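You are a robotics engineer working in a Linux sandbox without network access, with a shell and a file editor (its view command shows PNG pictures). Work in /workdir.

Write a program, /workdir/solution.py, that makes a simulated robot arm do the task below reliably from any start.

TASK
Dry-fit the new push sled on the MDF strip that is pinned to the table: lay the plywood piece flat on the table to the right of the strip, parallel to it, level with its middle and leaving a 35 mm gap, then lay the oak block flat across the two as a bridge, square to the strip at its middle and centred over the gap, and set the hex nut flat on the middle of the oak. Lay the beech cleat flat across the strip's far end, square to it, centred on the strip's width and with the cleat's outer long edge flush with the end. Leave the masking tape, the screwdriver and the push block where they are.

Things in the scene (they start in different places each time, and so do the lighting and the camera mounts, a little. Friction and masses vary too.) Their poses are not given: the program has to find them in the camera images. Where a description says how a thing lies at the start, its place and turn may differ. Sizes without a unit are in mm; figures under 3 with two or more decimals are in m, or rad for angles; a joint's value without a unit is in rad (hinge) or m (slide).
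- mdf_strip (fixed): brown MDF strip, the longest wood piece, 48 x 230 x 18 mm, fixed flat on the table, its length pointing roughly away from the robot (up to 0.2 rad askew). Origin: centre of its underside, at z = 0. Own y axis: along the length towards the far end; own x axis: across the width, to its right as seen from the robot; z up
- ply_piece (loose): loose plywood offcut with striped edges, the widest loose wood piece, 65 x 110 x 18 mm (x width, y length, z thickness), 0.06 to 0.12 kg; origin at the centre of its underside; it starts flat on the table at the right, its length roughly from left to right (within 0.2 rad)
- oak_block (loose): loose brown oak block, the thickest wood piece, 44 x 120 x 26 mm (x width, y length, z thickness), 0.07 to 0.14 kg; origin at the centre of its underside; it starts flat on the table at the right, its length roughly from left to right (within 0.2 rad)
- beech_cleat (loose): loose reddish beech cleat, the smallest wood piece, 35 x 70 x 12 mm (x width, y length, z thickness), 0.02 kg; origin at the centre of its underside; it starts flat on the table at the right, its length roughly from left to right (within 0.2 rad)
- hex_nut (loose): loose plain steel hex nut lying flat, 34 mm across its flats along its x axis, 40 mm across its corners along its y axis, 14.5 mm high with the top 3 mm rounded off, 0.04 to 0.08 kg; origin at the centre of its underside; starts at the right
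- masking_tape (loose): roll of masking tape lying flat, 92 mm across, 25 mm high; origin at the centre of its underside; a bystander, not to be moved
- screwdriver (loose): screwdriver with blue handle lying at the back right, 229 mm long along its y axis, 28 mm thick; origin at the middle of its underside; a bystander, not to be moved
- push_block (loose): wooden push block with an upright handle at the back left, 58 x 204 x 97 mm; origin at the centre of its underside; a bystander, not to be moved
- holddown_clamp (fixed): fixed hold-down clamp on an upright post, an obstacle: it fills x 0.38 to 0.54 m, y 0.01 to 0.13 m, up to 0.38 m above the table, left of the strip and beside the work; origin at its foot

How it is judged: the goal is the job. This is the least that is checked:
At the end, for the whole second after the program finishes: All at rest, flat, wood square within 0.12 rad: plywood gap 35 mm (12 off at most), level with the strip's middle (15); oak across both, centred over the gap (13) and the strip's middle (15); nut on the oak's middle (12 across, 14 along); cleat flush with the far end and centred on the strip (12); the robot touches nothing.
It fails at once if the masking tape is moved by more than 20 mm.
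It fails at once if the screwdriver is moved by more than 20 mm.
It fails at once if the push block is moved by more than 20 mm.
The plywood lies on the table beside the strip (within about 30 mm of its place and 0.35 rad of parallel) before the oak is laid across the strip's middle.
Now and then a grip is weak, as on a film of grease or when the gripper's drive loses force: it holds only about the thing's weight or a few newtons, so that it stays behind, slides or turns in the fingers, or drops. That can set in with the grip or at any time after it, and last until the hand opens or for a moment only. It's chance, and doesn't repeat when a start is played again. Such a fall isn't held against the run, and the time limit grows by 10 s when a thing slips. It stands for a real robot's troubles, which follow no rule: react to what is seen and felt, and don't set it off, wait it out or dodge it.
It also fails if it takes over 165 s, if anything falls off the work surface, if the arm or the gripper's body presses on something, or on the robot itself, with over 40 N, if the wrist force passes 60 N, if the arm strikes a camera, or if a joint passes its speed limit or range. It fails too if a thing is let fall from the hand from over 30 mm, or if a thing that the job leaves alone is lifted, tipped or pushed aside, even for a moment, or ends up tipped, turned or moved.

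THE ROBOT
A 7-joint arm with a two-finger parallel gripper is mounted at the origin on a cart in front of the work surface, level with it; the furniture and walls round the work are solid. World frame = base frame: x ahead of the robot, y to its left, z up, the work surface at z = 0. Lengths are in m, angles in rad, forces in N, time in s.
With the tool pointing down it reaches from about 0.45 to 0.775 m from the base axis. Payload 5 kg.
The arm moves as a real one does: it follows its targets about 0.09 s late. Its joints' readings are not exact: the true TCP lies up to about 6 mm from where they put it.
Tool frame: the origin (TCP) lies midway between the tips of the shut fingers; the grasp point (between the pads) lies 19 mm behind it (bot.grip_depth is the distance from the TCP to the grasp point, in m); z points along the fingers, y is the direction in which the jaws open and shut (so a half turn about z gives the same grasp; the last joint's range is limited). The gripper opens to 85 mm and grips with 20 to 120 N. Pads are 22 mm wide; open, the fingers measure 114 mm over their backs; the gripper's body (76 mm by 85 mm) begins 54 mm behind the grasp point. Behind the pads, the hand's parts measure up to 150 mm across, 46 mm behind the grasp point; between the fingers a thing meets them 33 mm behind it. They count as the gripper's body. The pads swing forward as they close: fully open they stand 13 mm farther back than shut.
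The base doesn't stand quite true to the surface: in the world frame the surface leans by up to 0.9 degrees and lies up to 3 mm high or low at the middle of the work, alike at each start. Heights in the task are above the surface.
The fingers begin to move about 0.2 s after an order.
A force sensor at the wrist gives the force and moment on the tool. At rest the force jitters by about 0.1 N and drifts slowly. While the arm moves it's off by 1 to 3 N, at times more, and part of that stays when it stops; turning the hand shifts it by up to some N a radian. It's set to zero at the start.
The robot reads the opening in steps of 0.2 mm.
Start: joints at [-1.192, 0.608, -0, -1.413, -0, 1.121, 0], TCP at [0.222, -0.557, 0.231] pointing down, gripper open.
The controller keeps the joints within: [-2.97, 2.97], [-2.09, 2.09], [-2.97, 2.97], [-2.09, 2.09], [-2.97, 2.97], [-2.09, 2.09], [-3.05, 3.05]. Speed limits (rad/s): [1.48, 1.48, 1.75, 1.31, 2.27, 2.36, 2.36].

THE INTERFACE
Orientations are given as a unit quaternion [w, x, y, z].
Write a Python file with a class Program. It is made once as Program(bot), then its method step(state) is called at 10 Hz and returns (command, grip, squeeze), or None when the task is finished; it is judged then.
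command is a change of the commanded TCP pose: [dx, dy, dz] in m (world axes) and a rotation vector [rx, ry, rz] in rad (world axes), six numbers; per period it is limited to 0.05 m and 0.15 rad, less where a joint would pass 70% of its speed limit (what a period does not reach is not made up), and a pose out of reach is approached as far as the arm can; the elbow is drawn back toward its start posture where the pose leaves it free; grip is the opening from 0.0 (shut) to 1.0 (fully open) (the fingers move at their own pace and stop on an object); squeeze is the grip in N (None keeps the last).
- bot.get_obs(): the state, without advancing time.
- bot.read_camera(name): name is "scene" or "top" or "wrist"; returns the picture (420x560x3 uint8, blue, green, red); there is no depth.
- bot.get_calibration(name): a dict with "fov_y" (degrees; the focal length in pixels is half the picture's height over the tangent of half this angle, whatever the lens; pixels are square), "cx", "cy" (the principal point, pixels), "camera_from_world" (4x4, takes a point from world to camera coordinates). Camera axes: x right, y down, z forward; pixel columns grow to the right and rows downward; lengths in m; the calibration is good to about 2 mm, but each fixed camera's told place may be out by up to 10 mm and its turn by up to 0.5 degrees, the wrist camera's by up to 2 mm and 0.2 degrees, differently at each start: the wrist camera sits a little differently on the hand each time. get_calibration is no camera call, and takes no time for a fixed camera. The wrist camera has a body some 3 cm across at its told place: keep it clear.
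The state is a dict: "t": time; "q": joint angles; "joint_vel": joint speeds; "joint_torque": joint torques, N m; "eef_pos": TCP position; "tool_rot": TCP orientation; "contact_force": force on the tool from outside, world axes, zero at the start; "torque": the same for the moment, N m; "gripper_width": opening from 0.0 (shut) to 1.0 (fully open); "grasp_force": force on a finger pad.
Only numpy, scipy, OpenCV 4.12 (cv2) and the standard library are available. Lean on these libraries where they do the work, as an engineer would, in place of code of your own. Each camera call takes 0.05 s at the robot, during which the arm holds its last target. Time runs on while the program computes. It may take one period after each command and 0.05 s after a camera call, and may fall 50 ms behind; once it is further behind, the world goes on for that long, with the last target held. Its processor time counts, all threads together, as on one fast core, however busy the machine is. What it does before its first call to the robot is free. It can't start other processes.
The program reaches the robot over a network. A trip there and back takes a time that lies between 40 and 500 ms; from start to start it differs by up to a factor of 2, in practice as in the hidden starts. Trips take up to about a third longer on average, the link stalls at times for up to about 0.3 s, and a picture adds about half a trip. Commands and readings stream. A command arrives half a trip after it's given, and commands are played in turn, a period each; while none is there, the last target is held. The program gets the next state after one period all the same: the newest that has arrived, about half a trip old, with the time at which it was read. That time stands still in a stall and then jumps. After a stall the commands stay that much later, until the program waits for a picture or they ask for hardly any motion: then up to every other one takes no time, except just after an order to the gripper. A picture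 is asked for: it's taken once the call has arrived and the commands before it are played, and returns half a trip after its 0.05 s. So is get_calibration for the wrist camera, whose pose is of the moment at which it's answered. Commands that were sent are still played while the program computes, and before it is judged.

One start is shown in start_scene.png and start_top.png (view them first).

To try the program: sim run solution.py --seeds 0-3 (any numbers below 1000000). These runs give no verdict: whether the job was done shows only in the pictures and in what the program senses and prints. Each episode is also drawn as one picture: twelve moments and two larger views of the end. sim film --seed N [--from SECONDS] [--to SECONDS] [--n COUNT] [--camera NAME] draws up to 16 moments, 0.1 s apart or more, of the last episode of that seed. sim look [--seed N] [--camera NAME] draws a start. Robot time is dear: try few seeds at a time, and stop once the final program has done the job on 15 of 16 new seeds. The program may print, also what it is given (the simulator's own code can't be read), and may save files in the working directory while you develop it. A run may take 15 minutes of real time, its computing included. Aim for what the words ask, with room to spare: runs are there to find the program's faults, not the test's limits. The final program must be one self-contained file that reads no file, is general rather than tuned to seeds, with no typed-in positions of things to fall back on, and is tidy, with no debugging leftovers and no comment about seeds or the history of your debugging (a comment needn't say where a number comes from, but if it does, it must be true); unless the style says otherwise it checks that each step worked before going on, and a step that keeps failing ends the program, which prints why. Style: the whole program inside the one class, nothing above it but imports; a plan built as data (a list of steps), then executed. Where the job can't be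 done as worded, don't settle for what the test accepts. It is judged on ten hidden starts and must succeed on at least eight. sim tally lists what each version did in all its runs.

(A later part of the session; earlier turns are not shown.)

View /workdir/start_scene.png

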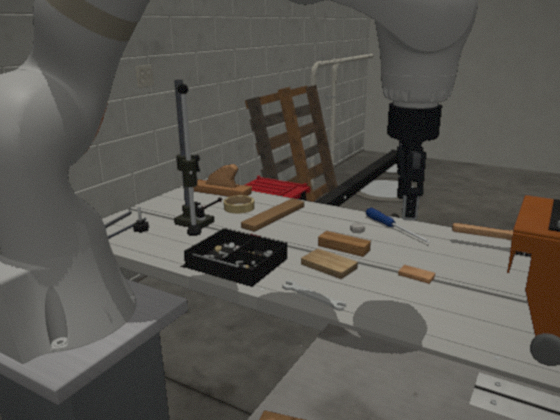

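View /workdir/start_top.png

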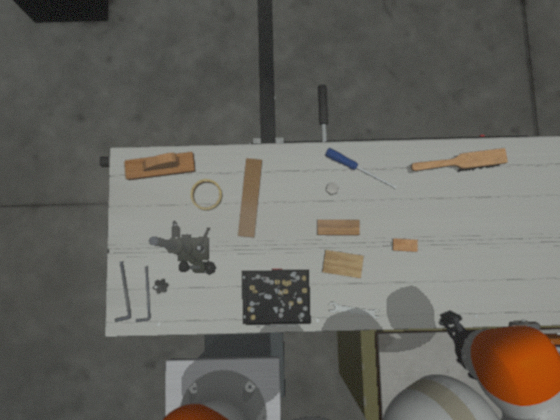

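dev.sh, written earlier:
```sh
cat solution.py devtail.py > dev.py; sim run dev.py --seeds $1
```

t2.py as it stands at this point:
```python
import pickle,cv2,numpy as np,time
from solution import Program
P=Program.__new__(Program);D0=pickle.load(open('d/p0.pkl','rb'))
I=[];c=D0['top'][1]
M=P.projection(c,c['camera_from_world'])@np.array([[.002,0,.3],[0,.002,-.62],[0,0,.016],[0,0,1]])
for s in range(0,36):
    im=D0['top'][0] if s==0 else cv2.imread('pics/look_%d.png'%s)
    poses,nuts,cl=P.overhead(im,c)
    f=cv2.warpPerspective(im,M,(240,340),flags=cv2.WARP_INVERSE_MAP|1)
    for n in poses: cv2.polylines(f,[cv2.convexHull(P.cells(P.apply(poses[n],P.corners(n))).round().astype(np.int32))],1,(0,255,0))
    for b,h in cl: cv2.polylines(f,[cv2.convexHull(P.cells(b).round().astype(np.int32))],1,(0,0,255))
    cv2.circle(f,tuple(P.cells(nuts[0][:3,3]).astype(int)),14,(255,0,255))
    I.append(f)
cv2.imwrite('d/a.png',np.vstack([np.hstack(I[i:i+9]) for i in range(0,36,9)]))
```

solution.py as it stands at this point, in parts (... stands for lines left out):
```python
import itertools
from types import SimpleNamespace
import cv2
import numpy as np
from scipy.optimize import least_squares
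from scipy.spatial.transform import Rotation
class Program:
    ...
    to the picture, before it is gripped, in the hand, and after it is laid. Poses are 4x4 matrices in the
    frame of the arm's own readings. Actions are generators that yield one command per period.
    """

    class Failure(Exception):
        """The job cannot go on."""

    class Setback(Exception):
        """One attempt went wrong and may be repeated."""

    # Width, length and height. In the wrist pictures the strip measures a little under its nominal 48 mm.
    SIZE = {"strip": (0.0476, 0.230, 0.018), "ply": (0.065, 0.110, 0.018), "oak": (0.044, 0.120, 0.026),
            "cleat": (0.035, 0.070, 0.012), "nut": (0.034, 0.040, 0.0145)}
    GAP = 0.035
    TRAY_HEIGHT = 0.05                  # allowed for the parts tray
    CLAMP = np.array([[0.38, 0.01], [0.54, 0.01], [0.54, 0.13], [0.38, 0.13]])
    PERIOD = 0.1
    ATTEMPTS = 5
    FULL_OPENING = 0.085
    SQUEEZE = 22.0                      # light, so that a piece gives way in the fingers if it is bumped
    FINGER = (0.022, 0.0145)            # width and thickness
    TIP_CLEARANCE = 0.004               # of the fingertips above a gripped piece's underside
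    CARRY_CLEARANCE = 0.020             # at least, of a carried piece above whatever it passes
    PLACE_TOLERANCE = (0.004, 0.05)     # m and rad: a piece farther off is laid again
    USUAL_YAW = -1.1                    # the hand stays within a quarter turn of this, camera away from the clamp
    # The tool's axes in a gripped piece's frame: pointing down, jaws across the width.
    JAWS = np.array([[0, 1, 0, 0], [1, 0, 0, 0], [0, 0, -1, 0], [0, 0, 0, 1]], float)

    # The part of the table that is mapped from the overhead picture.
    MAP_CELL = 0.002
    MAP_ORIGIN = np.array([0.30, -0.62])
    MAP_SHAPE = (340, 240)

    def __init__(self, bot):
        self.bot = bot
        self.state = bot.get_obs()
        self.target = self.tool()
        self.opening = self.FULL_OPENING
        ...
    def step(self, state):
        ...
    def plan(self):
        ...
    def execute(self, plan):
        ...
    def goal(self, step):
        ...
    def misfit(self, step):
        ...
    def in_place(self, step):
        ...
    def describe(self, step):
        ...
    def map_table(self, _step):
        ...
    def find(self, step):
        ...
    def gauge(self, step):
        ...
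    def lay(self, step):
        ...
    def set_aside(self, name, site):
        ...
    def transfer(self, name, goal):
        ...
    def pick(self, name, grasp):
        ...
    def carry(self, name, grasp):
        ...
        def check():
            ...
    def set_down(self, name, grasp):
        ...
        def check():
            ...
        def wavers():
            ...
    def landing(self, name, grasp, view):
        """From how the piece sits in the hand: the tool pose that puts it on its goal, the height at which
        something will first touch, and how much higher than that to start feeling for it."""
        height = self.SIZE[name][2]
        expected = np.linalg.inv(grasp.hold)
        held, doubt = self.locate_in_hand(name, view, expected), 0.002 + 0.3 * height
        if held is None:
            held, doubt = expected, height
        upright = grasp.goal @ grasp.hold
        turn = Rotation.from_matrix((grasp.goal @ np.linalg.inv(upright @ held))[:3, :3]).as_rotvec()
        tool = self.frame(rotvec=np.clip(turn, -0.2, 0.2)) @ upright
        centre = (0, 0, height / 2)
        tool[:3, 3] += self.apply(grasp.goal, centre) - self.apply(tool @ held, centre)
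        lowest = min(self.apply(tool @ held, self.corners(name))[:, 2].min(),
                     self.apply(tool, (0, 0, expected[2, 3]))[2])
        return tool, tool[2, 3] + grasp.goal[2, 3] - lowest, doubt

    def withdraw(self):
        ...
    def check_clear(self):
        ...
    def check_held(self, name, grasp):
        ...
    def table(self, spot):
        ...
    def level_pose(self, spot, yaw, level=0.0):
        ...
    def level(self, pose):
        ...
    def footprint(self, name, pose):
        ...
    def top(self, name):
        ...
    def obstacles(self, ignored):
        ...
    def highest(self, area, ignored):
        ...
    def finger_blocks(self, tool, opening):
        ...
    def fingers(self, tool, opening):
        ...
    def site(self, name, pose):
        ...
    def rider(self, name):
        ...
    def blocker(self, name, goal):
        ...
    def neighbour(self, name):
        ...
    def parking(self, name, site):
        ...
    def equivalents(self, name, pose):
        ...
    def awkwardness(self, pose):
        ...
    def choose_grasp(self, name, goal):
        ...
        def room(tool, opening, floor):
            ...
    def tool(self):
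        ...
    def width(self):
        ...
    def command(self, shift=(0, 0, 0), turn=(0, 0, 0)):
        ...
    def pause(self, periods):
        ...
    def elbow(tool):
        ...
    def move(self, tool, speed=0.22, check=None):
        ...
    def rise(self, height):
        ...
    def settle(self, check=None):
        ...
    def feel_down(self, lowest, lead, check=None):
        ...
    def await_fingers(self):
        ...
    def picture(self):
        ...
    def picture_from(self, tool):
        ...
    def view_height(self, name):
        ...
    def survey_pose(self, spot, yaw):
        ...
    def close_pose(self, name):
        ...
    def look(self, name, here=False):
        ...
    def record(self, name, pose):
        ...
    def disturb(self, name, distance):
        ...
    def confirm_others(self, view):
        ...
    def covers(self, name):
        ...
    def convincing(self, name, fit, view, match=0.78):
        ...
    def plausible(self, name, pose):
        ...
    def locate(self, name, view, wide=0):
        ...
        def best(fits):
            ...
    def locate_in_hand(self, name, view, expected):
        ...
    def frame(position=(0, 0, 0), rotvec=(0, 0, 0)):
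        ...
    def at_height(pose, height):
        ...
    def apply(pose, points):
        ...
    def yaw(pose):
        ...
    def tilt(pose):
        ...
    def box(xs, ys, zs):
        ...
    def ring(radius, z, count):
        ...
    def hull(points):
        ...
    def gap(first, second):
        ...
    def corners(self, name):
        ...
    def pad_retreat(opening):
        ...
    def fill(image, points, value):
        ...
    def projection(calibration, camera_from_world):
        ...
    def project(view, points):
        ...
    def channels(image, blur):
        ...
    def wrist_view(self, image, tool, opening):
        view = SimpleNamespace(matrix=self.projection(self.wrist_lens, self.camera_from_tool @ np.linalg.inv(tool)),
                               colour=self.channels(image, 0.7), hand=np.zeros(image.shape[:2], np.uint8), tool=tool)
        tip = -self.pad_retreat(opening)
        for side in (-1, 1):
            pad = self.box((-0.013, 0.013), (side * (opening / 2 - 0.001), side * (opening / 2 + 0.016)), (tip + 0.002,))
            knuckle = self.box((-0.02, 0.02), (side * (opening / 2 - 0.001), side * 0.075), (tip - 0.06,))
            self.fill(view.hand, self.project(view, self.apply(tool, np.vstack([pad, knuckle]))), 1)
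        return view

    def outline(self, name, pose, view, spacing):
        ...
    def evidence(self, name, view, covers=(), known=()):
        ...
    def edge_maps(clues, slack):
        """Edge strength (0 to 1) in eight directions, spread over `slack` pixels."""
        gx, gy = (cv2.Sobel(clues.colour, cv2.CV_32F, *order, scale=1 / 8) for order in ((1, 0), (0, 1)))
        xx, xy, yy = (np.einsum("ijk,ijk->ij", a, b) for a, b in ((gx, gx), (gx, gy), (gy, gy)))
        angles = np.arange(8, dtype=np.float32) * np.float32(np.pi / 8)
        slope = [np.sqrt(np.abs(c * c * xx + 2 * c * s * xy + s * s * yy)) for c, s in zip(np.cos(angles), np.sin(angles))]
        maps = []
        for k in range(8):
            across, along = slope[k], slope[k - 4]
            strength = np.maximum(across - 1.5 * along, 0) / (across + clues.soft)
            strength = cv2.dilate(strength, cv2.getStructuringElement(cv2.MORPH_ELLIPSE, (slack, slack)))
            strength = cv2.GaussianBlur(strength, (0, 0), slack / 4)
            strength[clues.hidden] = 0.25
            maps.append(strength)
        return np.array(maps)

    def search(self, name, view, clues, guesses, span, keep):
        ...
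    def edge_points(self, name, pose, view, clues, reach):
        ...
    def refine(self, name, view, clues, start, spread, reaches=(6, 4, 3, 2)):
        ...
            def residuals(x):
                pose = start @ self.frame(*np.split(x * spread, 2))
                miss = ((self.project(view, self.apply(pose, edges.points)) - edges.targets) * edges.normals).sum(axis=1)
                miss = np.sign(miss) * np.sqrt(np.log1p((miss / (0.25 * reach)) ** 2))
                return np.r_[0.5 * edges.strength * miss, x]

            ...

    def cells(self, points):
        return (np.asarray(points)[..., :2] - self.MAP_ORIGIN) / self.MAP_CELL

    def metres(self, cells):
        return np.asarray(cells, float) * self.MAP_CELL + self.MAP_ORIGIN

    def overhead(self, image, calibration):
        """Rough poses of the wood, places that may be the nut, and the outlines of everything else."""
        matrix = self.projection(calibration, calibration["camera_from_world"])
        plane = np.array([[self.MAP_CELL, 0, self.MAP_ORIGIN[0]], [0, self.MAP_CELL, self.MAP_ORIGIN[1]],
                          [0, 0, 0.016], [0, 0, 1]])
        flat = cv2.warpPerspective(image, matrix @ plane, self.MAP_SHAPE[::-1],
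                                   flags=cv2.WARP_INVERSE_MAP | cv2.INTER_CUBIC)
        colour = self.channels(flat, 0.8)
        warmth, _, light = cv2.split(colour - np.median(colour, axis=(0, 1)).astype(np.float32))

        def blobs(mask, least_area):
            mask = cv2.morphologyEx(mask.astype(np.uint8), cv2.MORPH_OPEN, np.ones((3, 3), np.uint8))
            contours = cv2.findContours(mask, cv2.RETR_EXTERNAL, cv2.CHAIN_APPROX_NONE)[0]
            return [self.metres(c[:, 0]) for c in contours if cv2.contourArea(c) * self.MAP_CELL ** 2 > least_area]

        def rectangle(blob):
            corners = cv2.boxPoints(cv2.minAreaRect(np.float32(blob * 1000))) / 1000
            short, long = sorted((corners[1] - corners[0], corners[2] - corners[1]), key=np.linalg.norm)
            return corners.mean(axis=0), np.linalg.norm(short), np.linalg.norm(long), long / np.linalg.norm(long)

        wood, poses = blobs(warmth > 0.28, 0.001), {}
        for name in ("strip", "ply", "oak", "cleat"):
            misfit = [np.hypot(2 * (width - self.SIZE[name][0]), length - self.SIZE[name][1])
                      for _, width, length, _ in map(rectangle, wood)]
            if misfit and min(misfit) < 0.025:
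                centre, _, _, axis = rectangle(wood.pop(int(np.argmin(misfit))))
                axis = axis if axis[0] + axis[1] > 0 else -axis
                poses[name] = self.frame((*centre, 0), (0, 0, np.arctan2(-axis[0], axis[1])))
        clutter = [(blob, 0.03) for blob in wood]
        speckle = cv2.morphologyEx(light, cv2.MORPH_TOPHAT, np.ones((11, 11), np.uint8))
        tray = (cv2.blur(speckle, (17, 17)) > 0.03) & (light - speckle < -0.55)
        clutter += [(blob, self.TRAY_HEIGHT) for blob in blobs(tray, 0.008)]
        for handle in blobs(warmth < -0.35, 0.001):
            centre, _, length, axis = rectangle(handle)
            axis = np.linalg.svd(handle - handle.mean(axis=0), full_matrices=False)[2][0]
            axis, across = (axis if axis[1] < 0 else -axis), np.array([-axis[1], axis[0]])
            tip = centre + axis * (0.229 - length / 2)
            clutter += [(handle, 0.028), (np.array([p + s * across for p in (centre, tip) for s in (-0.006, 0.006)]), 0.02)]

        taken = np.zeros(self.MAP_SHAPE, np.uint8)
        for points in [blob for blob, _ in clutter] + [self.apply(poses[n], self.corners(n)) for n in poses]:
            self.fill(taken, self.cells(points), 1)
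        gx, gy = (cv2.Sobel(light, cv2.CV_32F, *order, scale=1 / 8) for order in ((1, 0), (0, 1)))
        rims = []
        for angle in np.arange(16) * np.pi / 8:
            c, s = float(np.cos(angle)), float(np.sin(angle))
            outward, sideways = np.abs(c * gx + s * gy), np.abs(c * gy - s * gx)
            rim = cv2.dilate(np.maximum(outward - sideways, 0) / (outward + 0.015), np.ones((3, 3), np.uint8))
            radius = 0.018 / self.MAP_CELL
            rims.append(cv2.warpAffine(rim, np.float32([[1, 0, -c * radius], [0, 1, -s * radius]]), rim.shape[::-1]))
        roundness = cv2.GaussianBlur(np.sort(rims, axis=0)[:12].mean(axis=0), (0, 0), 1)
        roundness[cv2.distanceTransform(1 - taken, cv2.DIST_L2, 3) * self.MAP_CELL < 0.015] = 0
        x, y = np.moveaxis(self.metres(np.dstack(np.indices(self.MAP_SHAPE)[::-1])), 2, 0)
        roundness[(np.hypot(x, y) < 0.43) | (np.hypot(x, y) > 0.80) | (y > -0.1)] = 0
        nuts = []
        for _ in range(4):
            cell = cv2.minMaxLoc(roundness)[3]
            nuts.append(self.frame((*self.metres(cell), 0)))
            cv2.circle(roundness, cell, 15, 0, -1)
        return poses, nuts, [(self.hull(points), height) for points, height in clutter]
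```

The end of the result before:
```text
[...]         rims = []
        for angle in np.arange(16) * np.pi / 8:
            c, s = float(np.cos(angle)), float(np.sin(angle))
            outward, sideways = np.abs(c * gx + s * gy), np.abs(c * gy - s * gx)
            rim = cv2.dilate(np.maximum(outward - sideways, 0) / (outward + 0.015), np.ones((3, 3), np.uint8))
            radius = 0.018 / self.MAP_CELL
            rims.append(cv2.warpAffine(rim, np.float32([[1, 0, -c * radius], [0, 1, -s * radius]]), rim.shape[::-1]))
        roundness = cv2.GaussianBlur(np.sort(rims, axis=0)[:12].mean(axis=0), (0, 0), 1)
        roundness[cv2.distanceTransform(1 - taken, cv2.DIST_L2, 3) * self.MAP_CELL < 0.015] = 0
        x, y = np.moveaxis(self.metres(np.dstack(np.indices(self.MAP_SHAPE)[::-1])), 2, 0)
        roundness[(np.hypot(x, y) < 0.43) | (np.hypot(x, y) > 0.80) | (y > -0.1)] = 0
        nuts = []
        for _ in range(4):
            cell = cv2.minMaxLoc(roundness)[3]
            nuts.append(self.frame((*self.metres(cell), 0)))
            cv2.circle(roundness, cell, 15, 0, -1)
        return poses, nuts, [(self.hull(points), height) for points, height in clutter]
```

```bash
cd /workdir; python3 - <<'E'
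s=open('solution.py').read()
def rep(a,b):
    global s
    assert s.count(a)==1,a
    s=s.replace(a,b)
rep("class Setback(Exception):","class Setback(Failure):")
rep("MAP_SHAPE = (340, 240)","MAP_SHAPE = (360, 240)")
rep("""            held, doubt = expected, height
""","""            held, doubt = expected, height
        slide = np.linalg.norm(held[:3, 3] - expected[:3, 3])
        if slide > 0.004:
            print(f"{self.state['t']:.1f} s: allowing for the {name} having slid {slide * 1000:.0f} mm in the fingers")
""")
rep("""            pad = self.box((-0.013, 0.013), (side * (opening / 2 - 0.001), side * (opening / 2 + 0.016)), (tip + 0.002,))
            knuckle = self.box((-0.02, 0.02), (side * (opening / 2 - 0.001), side * 0.075), (tip - 0.06,))
""","""            inner = side * (opening / 2 - 0.001)
            pad = self.box((-0.013, 0.013), (inner, inner + side * 0.017), (tip + 0.002,))
            knuckle = self.box((-0.02, 0.02), (inner, side * 0.075), (tip - 0.06,))
""")
rep("""        slope = [np.sqrt(np.abs(c * c * xx + 2 * c * s * xy + s * s * yy)) for c, s in zip(np.cos(angles), np.sin(angles))]
""","""        slope = [np.sqrt(np.abs(c * c * xx + 2 * c * s * xy + s * s * yy))
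                 for c, s in zip(np.cos(angles), np.sin(angles))]
""")
rep("""                pose = start @ self.frame(*np.split(x * spread, 2))
                miss = ((self.project(view, self.apply(pose, edges.points)) - edges.targets) * edges.normals).sum(axis=1)
""","""                pixels = self.project(view, self.apply(start @ self.frame(*np.split(x * spread, 2)), edges.points))
                miss = ((pixels - edges.targets) * edges.normals).sum(axis=1)
""")
s=s[:s.index("    def overhead(self")]+'''    def blobs(self, mask, least_area):
        """The boundary points, in metres, of each large enough patch of a map."""
        mask = cv2.morphologyEx(mask.astype(np.uint8), cv2.MORPH_OPEN, np.ones((3, 3), np.uint8))
        contours = cv2.findContours(mask, cv2.RETR_EXTERNAL, cv2.CHAIN_APPROX_NONE)[0]
        return [self.metres(c[:, 0]) for c in contours if cv2.contourArea(c) * self.MAP_CELL ** 2 > least_area]

    @staticmethod
    def rectangle(blob):
        """The centre, width, length and lengthwise direction of the smallest rectangle round a blob."""
        corners = cv2.boxPoints(cv2.minAreaRect(np.float32(blob * 1000))) / 1000
        short, long = sorted((corners[1] - corners[0], corners[2] - corners[1]), key=np.linalg.norm)
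        return corners.mean(axis=0), np.linalg.norm(short), np.linalg.norm(long), long / np.linalg.norm(long)

    def overhead(self, image, calibration):
        """Rough poses of the wood, places that may be the nut, and the outlines of everything else."""
        matrix = self.projection(calibration, calibration["camera_from_world"])
        plane = np.array([[self.MAP_CELL, 0, self.MAP_ORIGIN[0]], [0, self.MAP_CELL, self.MAP_ORIGIN[1]],
                          [0, 0, 0.016], [0, 0, 1]])
        flat = cv2.warpPerspective(image, matrix @ plane, self.MAP_SHAPE[::-1],
                                   flags=cv2.WARP_INVERSE_MAP | cv2.INTER_CUBIC)
        colour = self.channels(flat, 0.8)
        warmth, _, light = cv2.split(colour - np.median(colour, axis=(0, 1)).astype(np.float32))

        wood, poses = self.blobs(warmth > 0.28, 0.001), {}
        for name in ("strip", "ply", "oak", "cleat"):
            misfit = [np.hypot(2 * (width - self.SIZE[name][0]), length - self.SIZE[name][1])
                      for _, width, length, _ in map(self.rectangle, wood)]
            if misfit and min(misfit) < 0.025:
                centre, _, _, axis = self.rectangle(wood.pop(int(np.argmin(misfit))))
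                axis = axis if axis[0] + axis[1] > 0 else -axis
                poses[name] = self.frame((*centre, 0), (0, 0, np.arctan2(-axis[0], axis[1])))
        clutter = [(self.hull(blob), 0.03) for blob in wood] + self.tray(light) + self.screwdriver(warmth)
        taken = [outline for outline, _ in clutter] + [self.footprint(name, pose) for name, pose in poses.items()]
        return poses, self.round_spots(light, taken), clutter

    def tray(self, light):
        """The parts tray: dark, and speckled, unlike a shadow."""
        speckle = cv2.morphologyEx(light, cv2.MORPH_TOPHAT, np.ones((11, 11), np.uint8))
        mask = (cv2.blur(speckle, (17, 17)) > 0.03) & (light - speckle < -0.55)
        return [(self.hull(blob), self.TRAY_HEIGHT) for blob in self.blobs(mask, 0.008)]

    def screwdriver(self, warmth):
        """The blue handle, and the shaft that goes on from it to the right."""
        parts = []
        for handle in self.blobs(warmth < -0.35, 0.001):
            centre, _, length, _ = self.rectangle(handle)
            axis = np.linalg.svd(handle - handle.mean(axis=0), full_matrices=False)[2][0]
            axis, across = (axis if axis[1] < 0 else -axis), np.array([-axis[1], axis[0]])
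            tip = centre + axis * (0.229 - length / 2)
            shaft = np.array([end + side * 0.006 * across for end in (centre, tip) for side in (-1, 1)])
            parts += [(self.hull(handle), 0.028), (self.hull(shaft), 0.02)]
        return parts

    def round_spots(self, light, taken):
        """The places within reach that are most nearly ringed by an edge of the nut's size, the best first."""
        gx, gy = (cv2.Sobel(light, cv2.CV_32F, *order, scale=1 / 8) for order in ((1, 0), (0, 1)))
        radius, rims = 0.018 / self.MAP_CELL, []
        for angle in np.arange(16) * np.pi / 8:
            c, s = float(np.cos(angle)), float(np.sin(angle))
            outward, sideways = np.abs(c * gx + s * gy), np.abs(c * gy - s * gx)
            rim = cv2.dilate(np.maximum(outward - sideways, 0) / (outward + 0.015), np.ones((3, 3), np.uint8))
            rims.append(cv2.warpAffine(rim, np.float32([[1, 0, -c * radius], [0, 1, -s * radius]]), rim.shape[::-1]))
        roundness = cv2.GaussianBlur(np.sort(rims, axis=0)[:12].mean(axis=0), (0, 0), 1)
        free = np.ones(self.MAP_SHAPE, np.uint8)
        for outline in taken:
            self.fill(free, self.cells(outline), 0)
        roundness[cv2.distanceTransform(free, cv2.DIST_L2, 3) * self.MAP_CELL < 0.015] = 0
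        x, y = np.moveaxis(self.metres(np.dstack(np.indices(self.MAP_SHAPE)[::-1])), 2, 0)
        roundness[(np.hypot(x, y) < 0.43) | (np.hypot(x, y) > 0.80) | (y > -0.1)] = 0
        spots = []
        for _ in range(4):
            cell = cv2.minMaxLoc(roundness)[3]
            spots.append(self.frame((*self.metres(cell), 0)))
            cv2.circle(roundness, cell, 15, 0, -1)
        return spots
'''
open('solution.py','w').write(s)
E
sed -i 's/(240,340)/(240,360)/' t2.py; python3 t2.py; awk 'length>120' solution.py; md5sum solution.py; sim run solution.py --seeds 100-107
```

View /workdir/d/a.png

```text
f146572d39e386c2e8140000ef1f6877  solution.py
seed 100: ran (69.11 s, 0.98 s of it while the program computed)
  peaks (forces smoothed over 0.04 s; joint_speed as a share of its limit): {'wrist_N': 17.96, 'joint_speed': 0.47}
  printed:
    done at 67.6 s: cleat 0.3 mm and 0.000 rad off; ply 0.6 mm and 0.000 rad off; oak 1.0 mm and 0.003 rad off; nut 0.6 mm and 0.000 rad off
seed 101: ran (73.79 s, 0.82 s of it while the program computed)
  peaks (forces smoothed over 0.04 s; joint_speed as a share of its limit): {'wrist_N': 17.44, 'joint_speed': 0.47}
  printed:
    done at 72.3 s: cleat 1.0 mm and 0.004 rad off; ply 1.3 mm and 0.000 rad off; oak 0.4 mm and 0.001 rad off; nut 0.3 mm and 0.000 rad off
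seed 102: ran (68.9 s, 1.05 s of it while the program computed)
  peaks (forces smoothed over 0.04 s; joint_speed as a share of its limit): {'wrist_N': 16.82, 'joint_speed': 0.54}
  printed:
    done at 67.4 s: cleat 0.5 mm and 0.003 rad off; ply 1.3 mm and 0.001 rad off; oak 0.5 mm and 0.002 rad off; nut 0.5 mm and 0.000 rad off
seed 103: ran (69.73 s, 0.74 s of it while the program computed)
  peaks (forces smoothed over 0.04 s; joint_speed as a share of its limit): {'wrist_N': 18.83, 'joint_speed': 0.47}
  printed:
    done at 68.3 s: cleat 0.2 mm and 0.002 rad off; ply 0.8 mm and 0.000 rad off; oak 1.0 mm and 0.003 rad off; nut 0.5 mm and 0.000 rad off
seed 104: ran (65.31 s, 1.27 s of it while the program computed)
  peaks (forces smoothed over 0.04 s; joint_speed as a share of its limit): {'wrist_N': 18.28, 'joint_speed': 0.47}
  printed:
    done at 63.8 s: cleat 1.8 mm and 0.005 rad off; ply 1.0 mm and 0.001 rad off; oak 0.6 mm and 0.001 rad off; nut 0.6 mm and 0.000 rad off
seed 105: ran (74.23 s, 1.15 s of it while the program computed)
  peaks (forces smoothed over 0.04 s; joint_speed as a share of its limit): {'wrist_N': 11.88, 'joint_speed': 0.47}
  printed:
    13.4 s, lay cleat: the cleat slipped from the fingers
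    done at 72.8 s: cleat 0.3 mm and 0.006 rad off; ply 1.0 mm and 0.001 rad off; oak 0.3 mm and 0.001 rad off; nut 0.5 mm and 0.000 rad off
seed 106: ran (83.93 s, 1.2 s of it while the program computed)
  peaks (forces smoothed over 0.04 s; joint_speed as a share of its limit): {'wrist_N': 20.14, 'joint_speed': 0.52}
  printed:
    22.1 s: setting the oak aside
    done at 82.5 s: cleat 1.6 mm and 0.005 rad off; ply 0.5 mm and 0.000 rad off; oak 0.7 mm and 0.000 rad off; nut 0.4 mm and 0.000 rad off
seed 107: ran (77.89 s, 1.0 s of it while the program computed)
  peaks (forces smoothed over 0.04 s; joint_speed as a share of its limit): {'wrist_N': 14.65, 'joint_speed': 0.47}
  printed:
    22.9 s: setting the nut aside
    done at 76.4 s: cleat 1.5 mm and 0.000 rad off; ply 0.1 mm and 0.001 rad off; oak 0.2 mm and 0.000 rad off; nut 0.3 mm and 0.000 rad off
seed 100 drawn, picture: /workdir/pics/film_22_100.png
seed 101 drawn, picture: /workdir/pics/film_22_101.png
seed 102 drawn, picture: /workdir/pics/film_22_102.png
seed 103 drawn, picture: /workdir/pics/film_22_103.png
seed 104 drawn, picture: /workdir/pics/film_22_104.png
seed 105 drawn, picture: /workdir/pics/film_22_105.png
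seed 106 drawn, picture: /workdir/pics/film_22_106.png
seed 107 drawn, picture: /workdir/pics/film_22_107.png
8 run
```

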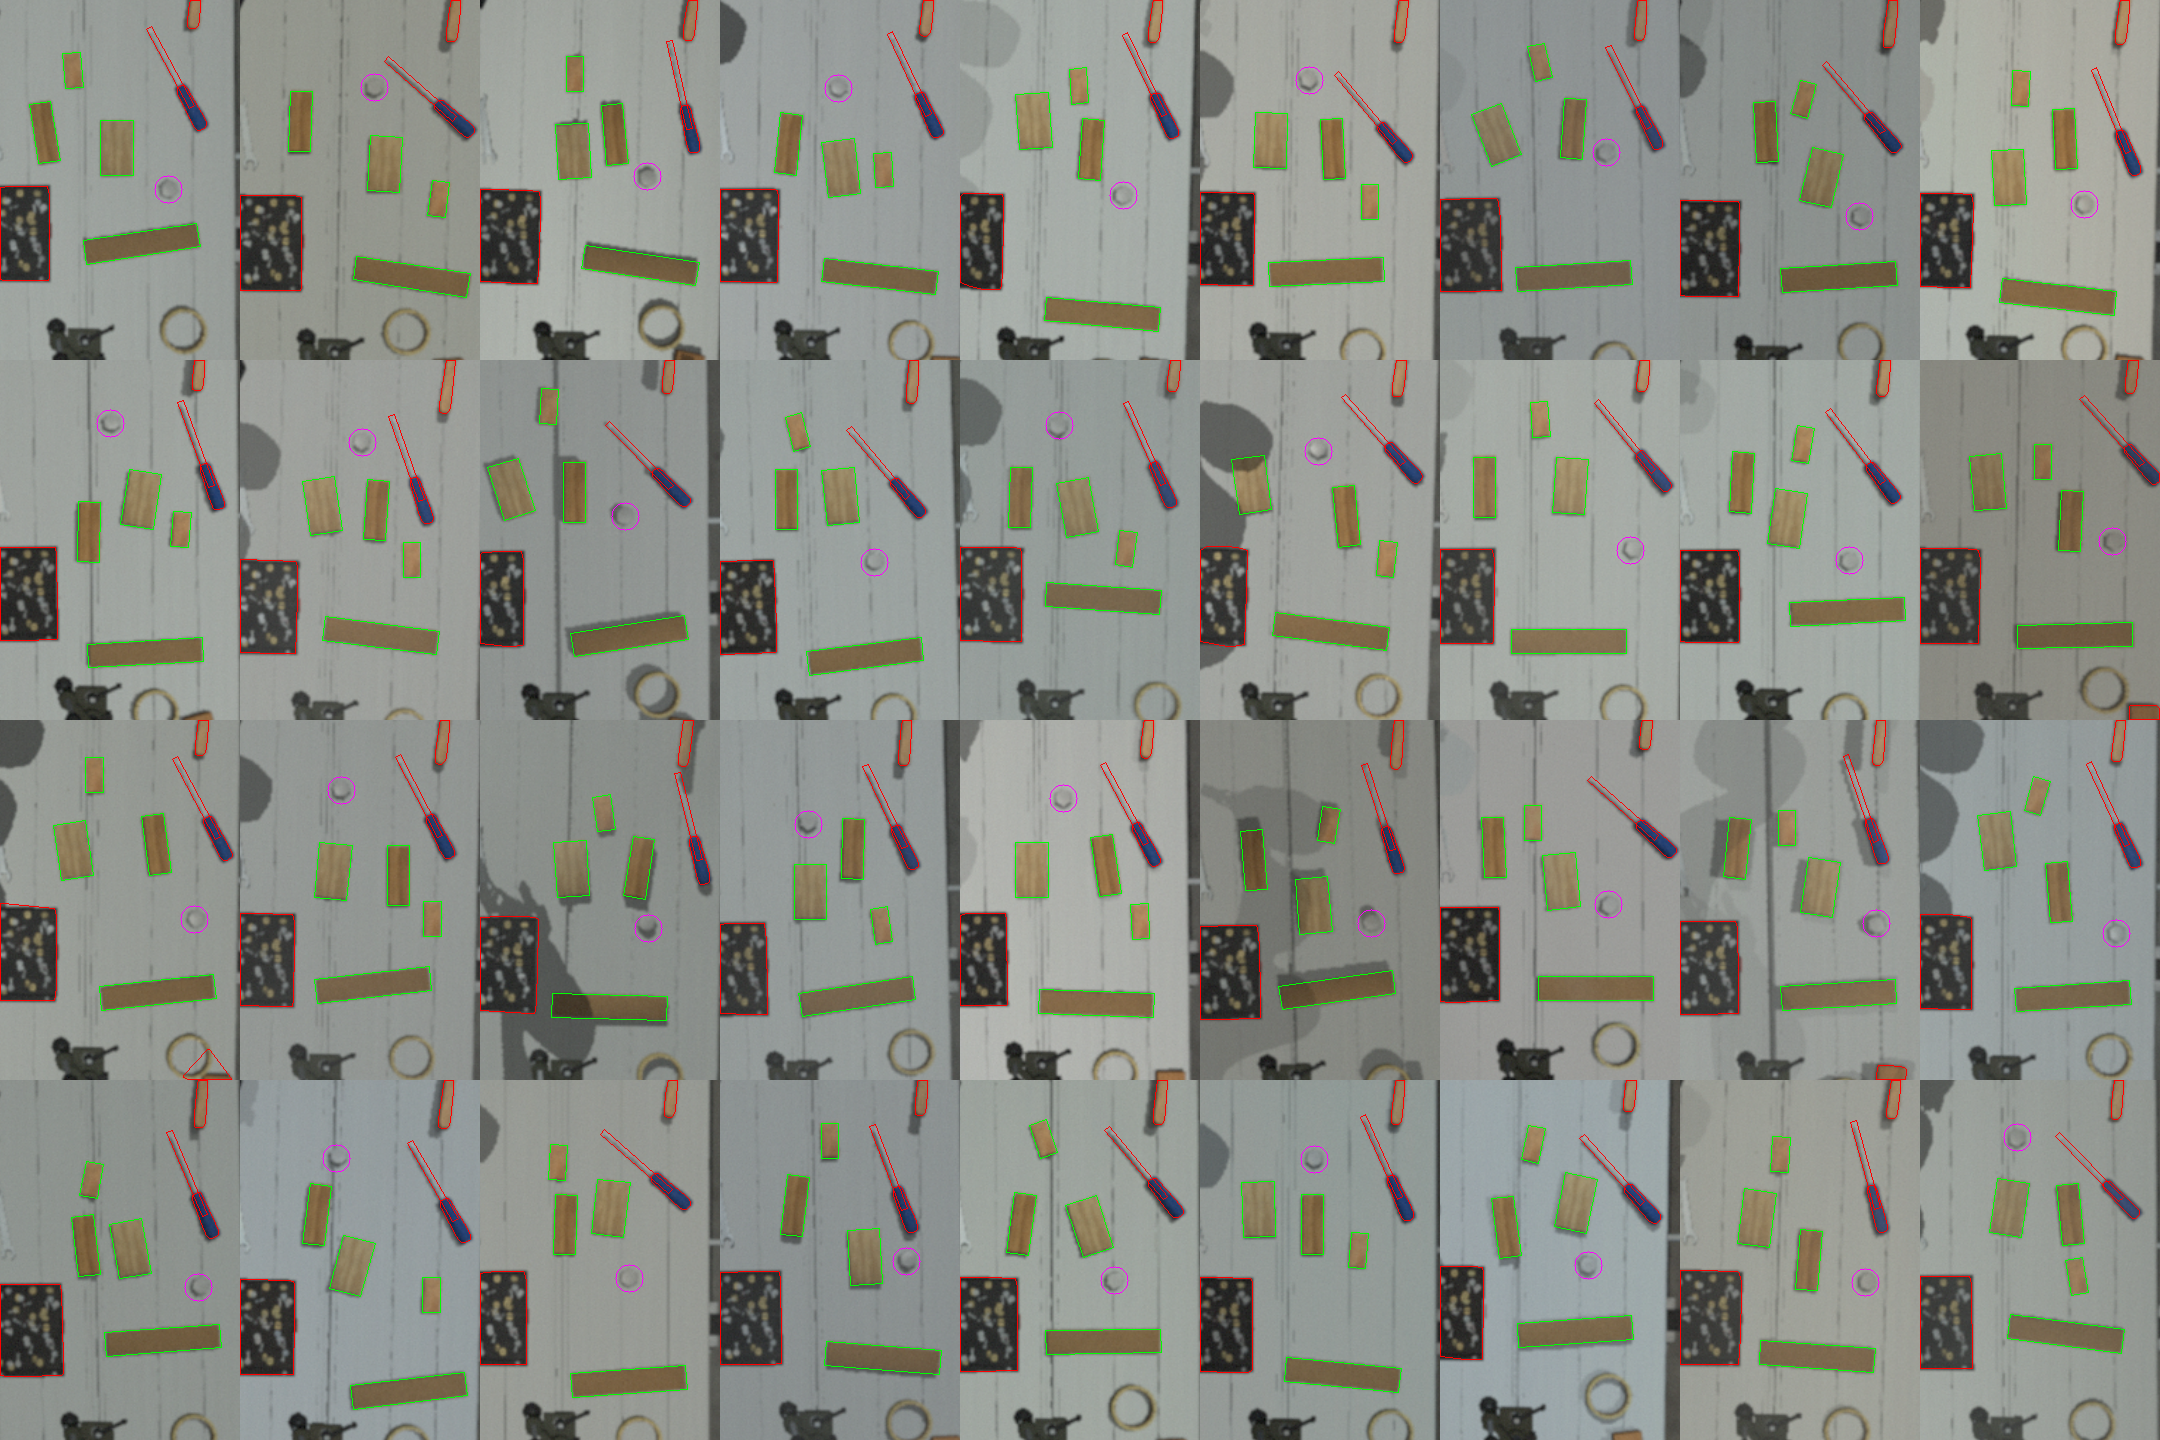

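```bash
cd /workdir; sim run solution.py --seeds 108-115; python3 - <<'E'
import cv2,glob,numpy as np
W=[];T=[]
for s in range(100,116):
    im=cv2.imread(sorted(glob.glob('pics/film_*_%d.png'%s))[-1])
    w=cv2.resize(im[675:,:600],(500,375),interpolation=cv2.INTER_AREA);cv2.putText(w,str(s),(420,30),0,1,(0,0,255),2);W.append(w)
    a=cv2.imread('pics/look_%d.png'%s) if 0 else None
    T.append(cv2.resize(im[800:1050,690:1190],(500,250)))
cv2.imwrite('d/a.png',np.vstack([np.hstack(W[i:i+4]) for i in range(0,16,4)]))
cv2.imwrite('d/b.png',np.vstack([np.hstack(T[i:i+4]) for i in range(0,16,4)]))
E
sim tally
```

View /workdir/d/a.png

```text
seed 108: ran (66.53 s, 1.17 s of it while the program computed)
  peaks (forces smoothed over 0.04 s; joint_speed as a share of its limit): {'wrist_N': 12.42, 'joint_speed': 0.51}
  printed:
    done at 65.1 s: cleat 1.7 mm and 0.005 rad off; ply 0.4 mm and 0.001 rad off; oak 1.0 mm and 0.003 rad off; nut 0.6 mm and 0.000 rad off
seed 109: ran (84.88 s, 1.07 s of it while the program computed)
  peaks (forces smoothed over 0.04 s; joint_speed as a share of its limit): {'wrist_N': 17.78, 'joint_speed': 0.51}
  printed:
    24.3 s: setting the oak aside
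    done at 83.4 s: cleat 1.0 mm and 0.001 rad off; ply 1.1 mm and 0.000 rad off; oak 0.6 mm and 0.001 rad off; nut 0.7 mm and 0.000 rad off
seed 110: ran (66.8 s, 0.89 s of it while the program computed)
  peaks (forces smoothed over 0.04 s; joint_speed as a share of its limit): {'wrist_N': 11.62, 'joint_speed': 0.47}
  printed:
    done at 65.3 s: cleat 0.3 mm and 0.001 rad off; ply 0.2 mm and 0.001 rad off; oak 1.0 mm and 0.002 rad off; nut 0.8 mm and 0.000 rad off
seed 111: ran (64.48 s, 1.22 s of it while the program computed)
  peaks (forces smoothed over 0.04 s; joint_speed as a share of its limit): {'wrist_N': 13.16, 'joint_speed': 0.49}
  printed:
    done at 63.0 s: cleat 1.7 mm and 0.000 rad off; ply 0.4 mm and 0.000 rad off; oak 0.3 mm and 0.002 rad off; nut 0.4 mm and 0.000 rad off
seed 112: ran (77.38 s, 1.36 s of it while the program computed)
  peaks (forces smoothed over 0.04 s; joint_speed as a share of its limit): {'wrist_N': 21.63, 'joint_speed': 0.49}
  printed:
    61.1 s, lay nut: the nut slipped from the fingers
    done at 75.9 s: cleat 1.6 mm and 0.009 rad off; ply 1.1 mm and 0.000 rad off; oak 0.4 mm and 0.001 rad off; nut 0.5 mm and 0.000 rad off
seed 113: ran (65.88 s, 0.8 s of it while the program computed)
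  peaks (forces smoothed over 0.04 s; joint_speed as a share of its limit): {'wrist_N': 14.92, 'joint_speed': 0.48}
  printed:
    done at 64.4 s: cleat 0.6 mm and 0.000 rad off; ply 0.6 mm and 0.000 rad off; oak 1.8 mm and 0.003 rad off; nut 1.3 mm and 0.000 rad off
seed 114: ran (82.66 s, 1.24 s of it while the program computed)
  peaks (forces smoothed over 0.04 s; joint_speed as a share of its limit): {'wrist_N': 14.58, 'joint_speed': 0.47}
  printed:
    23.6 s: setting the nut aside
    done at 81.2 s: cleat 1.4 mm and 0.004 rad off; ply 0.6 mm and 0.001 rad off; oak 0.4 mm and 0.000 rad off; nut 0.3 mm and 0.000 rad off
seed 115: ran (62.45 s, 0.82 s of it while the program computed)
  peaks (forces smoothed over 0.04 s; joint_speed as a share of its limit): {'wrist_N': 38.36, 'joint_speed': 0.47}
  printed:
    done at 61.0 s: cleat 0.4 mm and 0.000 rad off; ply 0.2 mm and 0.001 rad off; oak 0.9 mm and 0.001 rad off; nut 0.7 mm and 0.000 rad off
seed 108 drawn, picture: /workdir/pics/film_30_108.png
seed 109 drawn, picture: /workdir/pics/film_30_109.png
seed 110 drawn, picture: /workdir/pics/film_30_110.png
seed 111 drawn, picture: /workdir/pics/film_30_111.png
seed 112 drawn, picture: /workdir/pics/film_30_112.png
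seed 113 drawn, picture: /workdir/pics/film_30_113.png
seed 114 drawn, picture: /workdir/pics/film_30_114.png
seed 115 drawn, picture: /workdir/pics/film_30_115.png
8 run
version 1, probe.py: 1 runs, on seeds 0; peak wrist force 0 N, highest fall 0 mm, largest shift of a thing to be left alone 0 mm
version 2, probe.py: 1 runs, on seeds 0; peak wrist force 46 N, highest fall 0 mm, largest shift of a thing to be left alone 0 mm
version 3, dev.py: 1 runs, on seeds 0; peak wrist force 13 N, highest fall 0 mm, largest shift of a thing to be left alone 0 mm
version 4, dev.py: 4 runs, on seeds 4,20,27,30; peak wrist force 18 N, highest fall 0 mm, largest shift of a thing to be left alone 0 mm
version 5, inj.py: 1 runs, on seeds 13; peak wrist force 19 N, highest fall 31 mm, largest shift of a thing to be left alone 0 mm
version 6, inj.py: 3 runs, on seeds 9,13,35; peak wrist force 20 N, highest fall 42 mm, largest shift of a thing to be left alone 0 mm
version 7, inj.py: 1 runs, on seeds 2; peak wrist force 14 N, highest fall 10 mm, largest shift of a thing to be left alone 0 mm
version 8, inj.py: 1 runs, on seeds 3; peak wrist force 19 N, highest fall 1 mm, largest shift of a thing to be left alone 0 mm
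version 9, inj.py: 1 runs, on seeds 35; peak wrist force 17 N, highest fall 28 mm, largest shift of a thing to be left alone 0 mm
version 10, solution.py as it stands: 16 runs, on seeds 100-115; peak wrist force 38 N, highest fall 0 mm, largest shift of a thing to be left alone 0 mm
```

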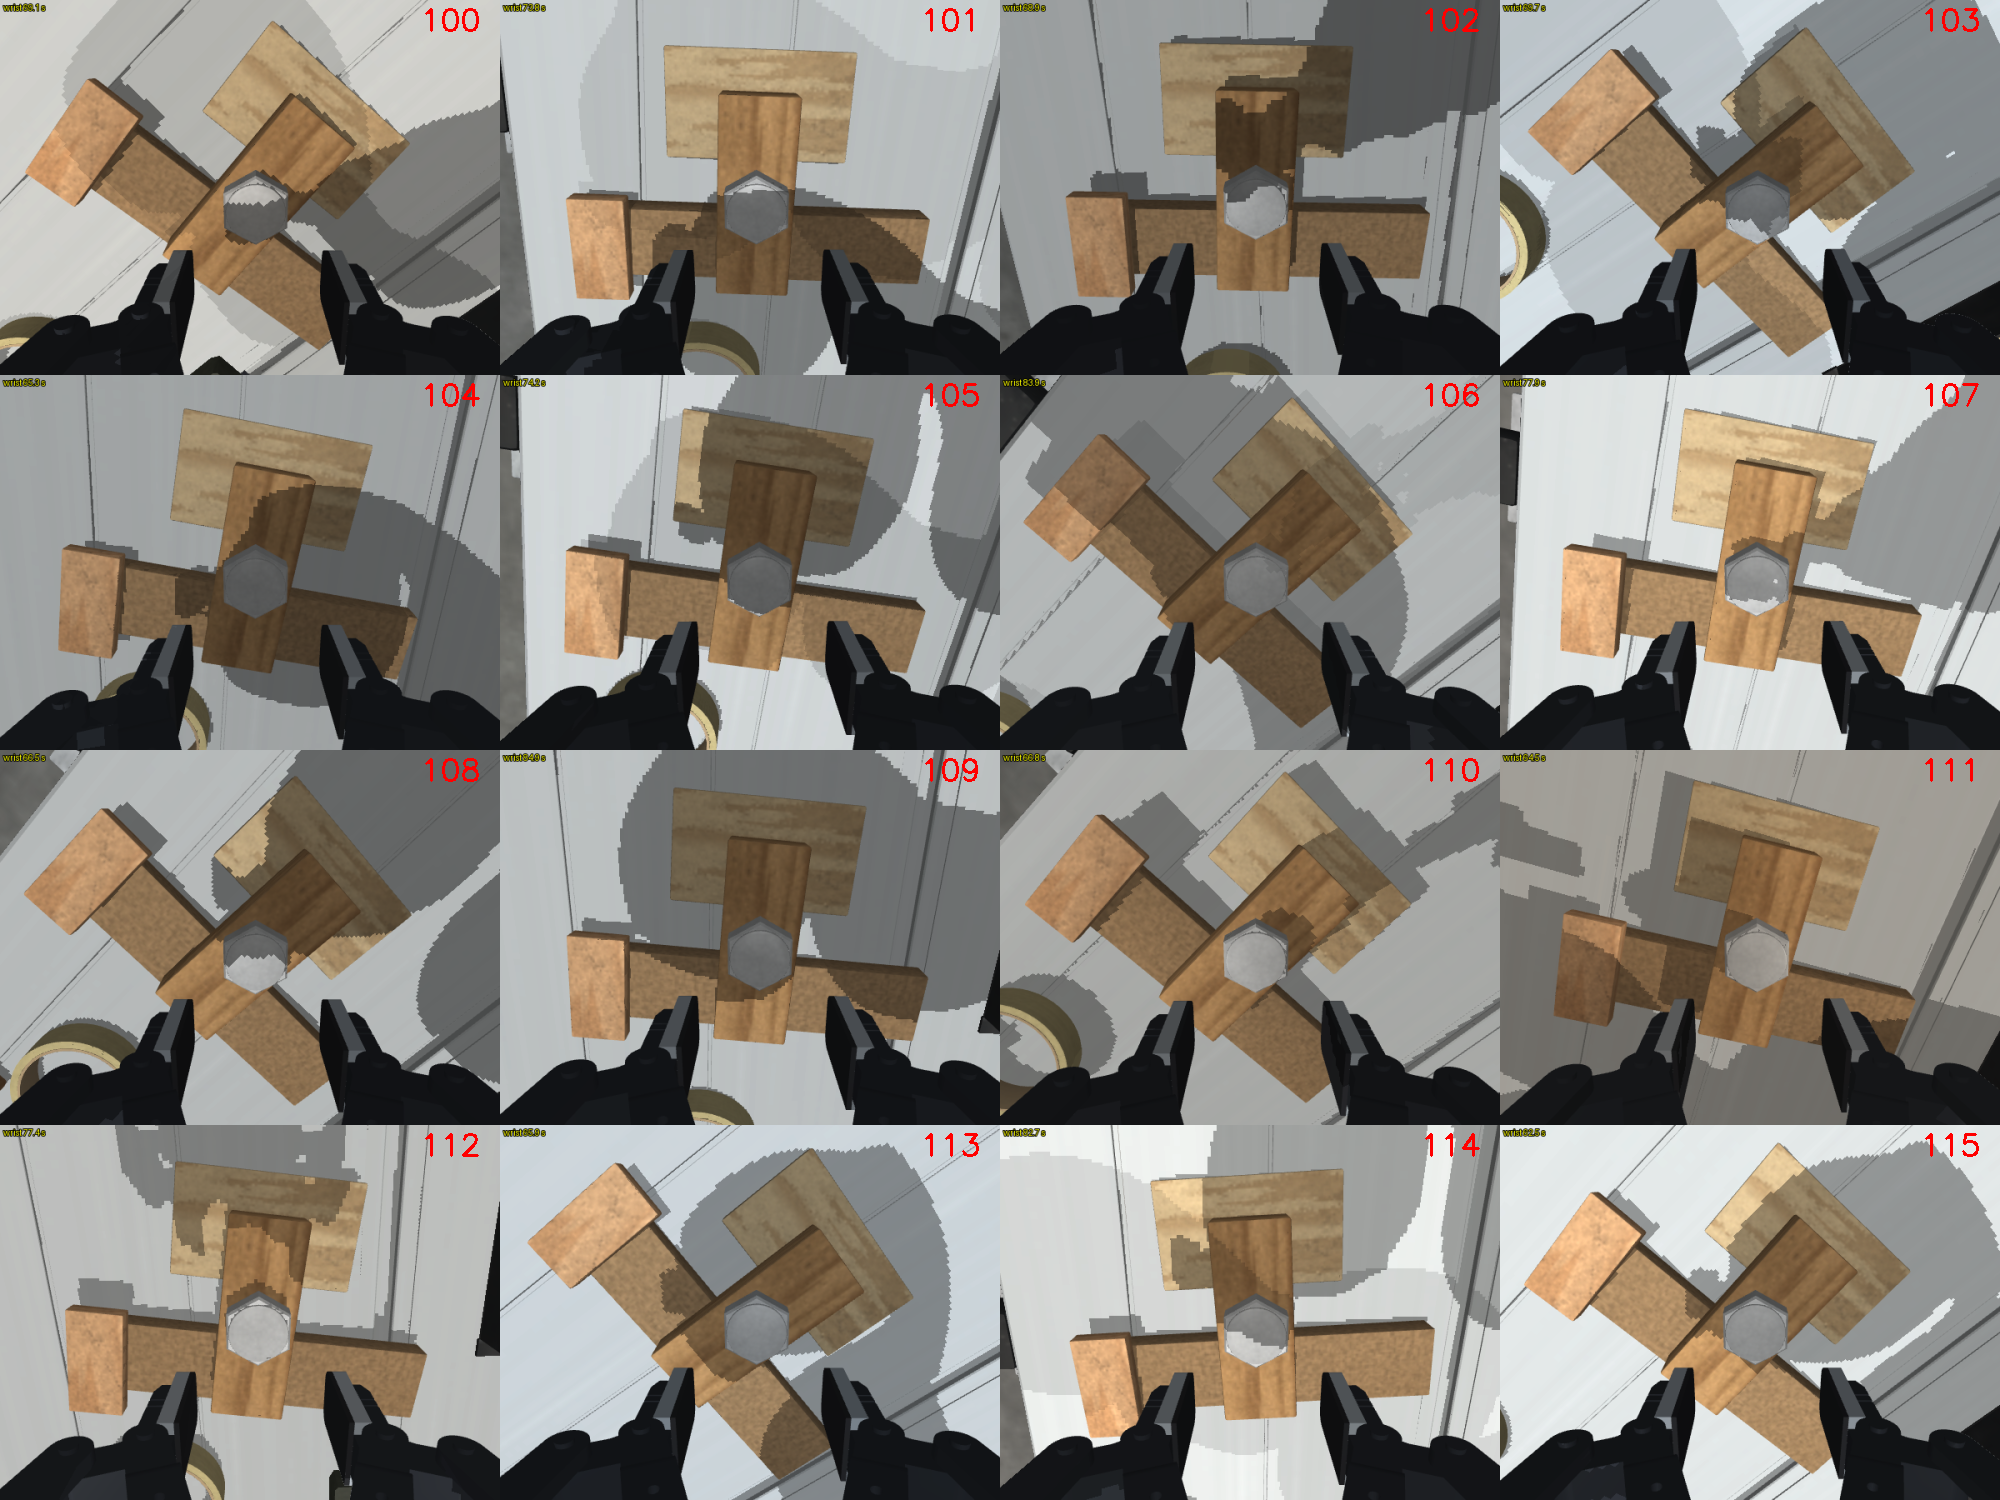

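```bash
cd /workdir; sim film --seed 115 --from 10 --to 60 --n 16 --camera wrist; md5sum solution.py; mkdir -p scratch; mv probe.py vis.py t?.py dev*.py dev.sh inj* lean.py scratch/; ls
```

```text
picture: /workdir/pics/part_1_115.png
f146572d39e386c2e8140000ef1f6877  solution.py
d
pics
scratch
solution.py
start_scene.png
start_top.png
```

View /workdir/pics/part_1_115.png

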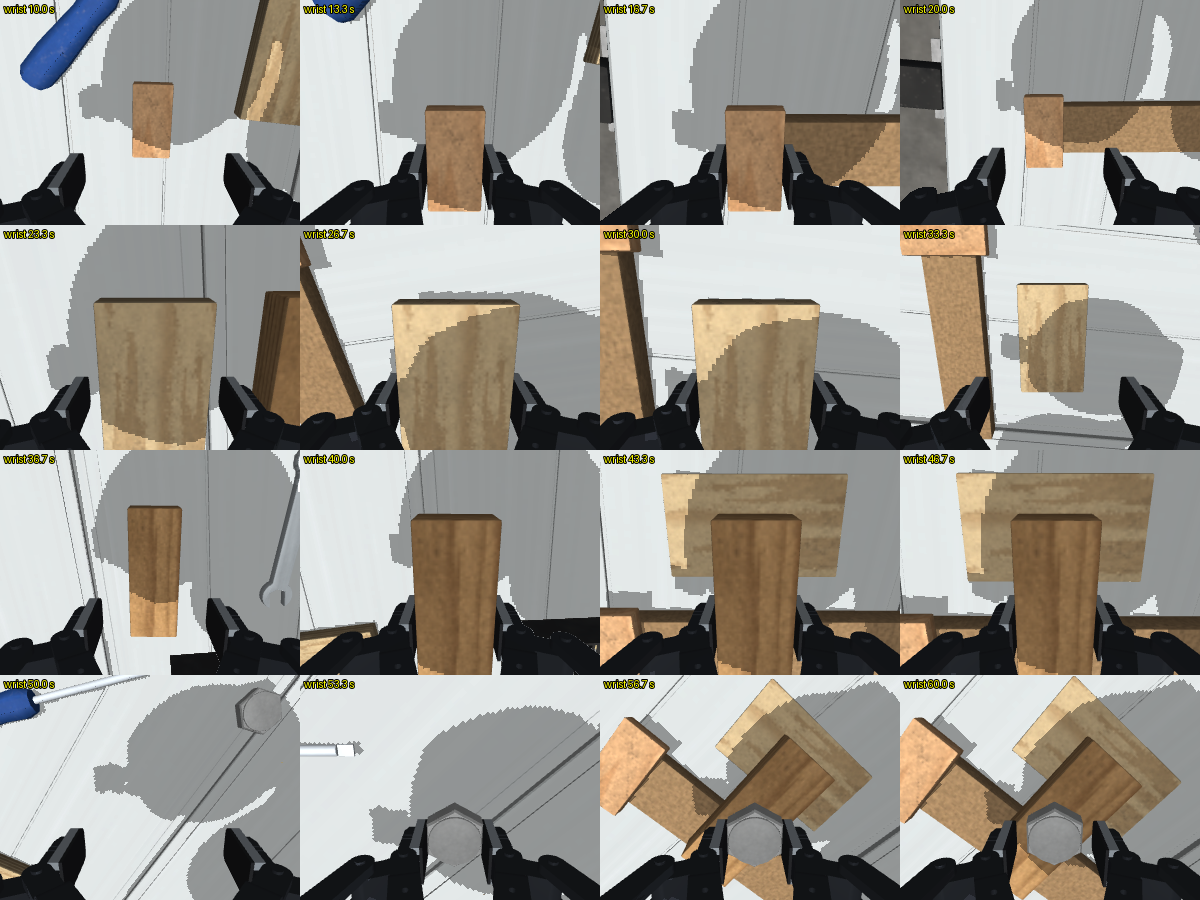

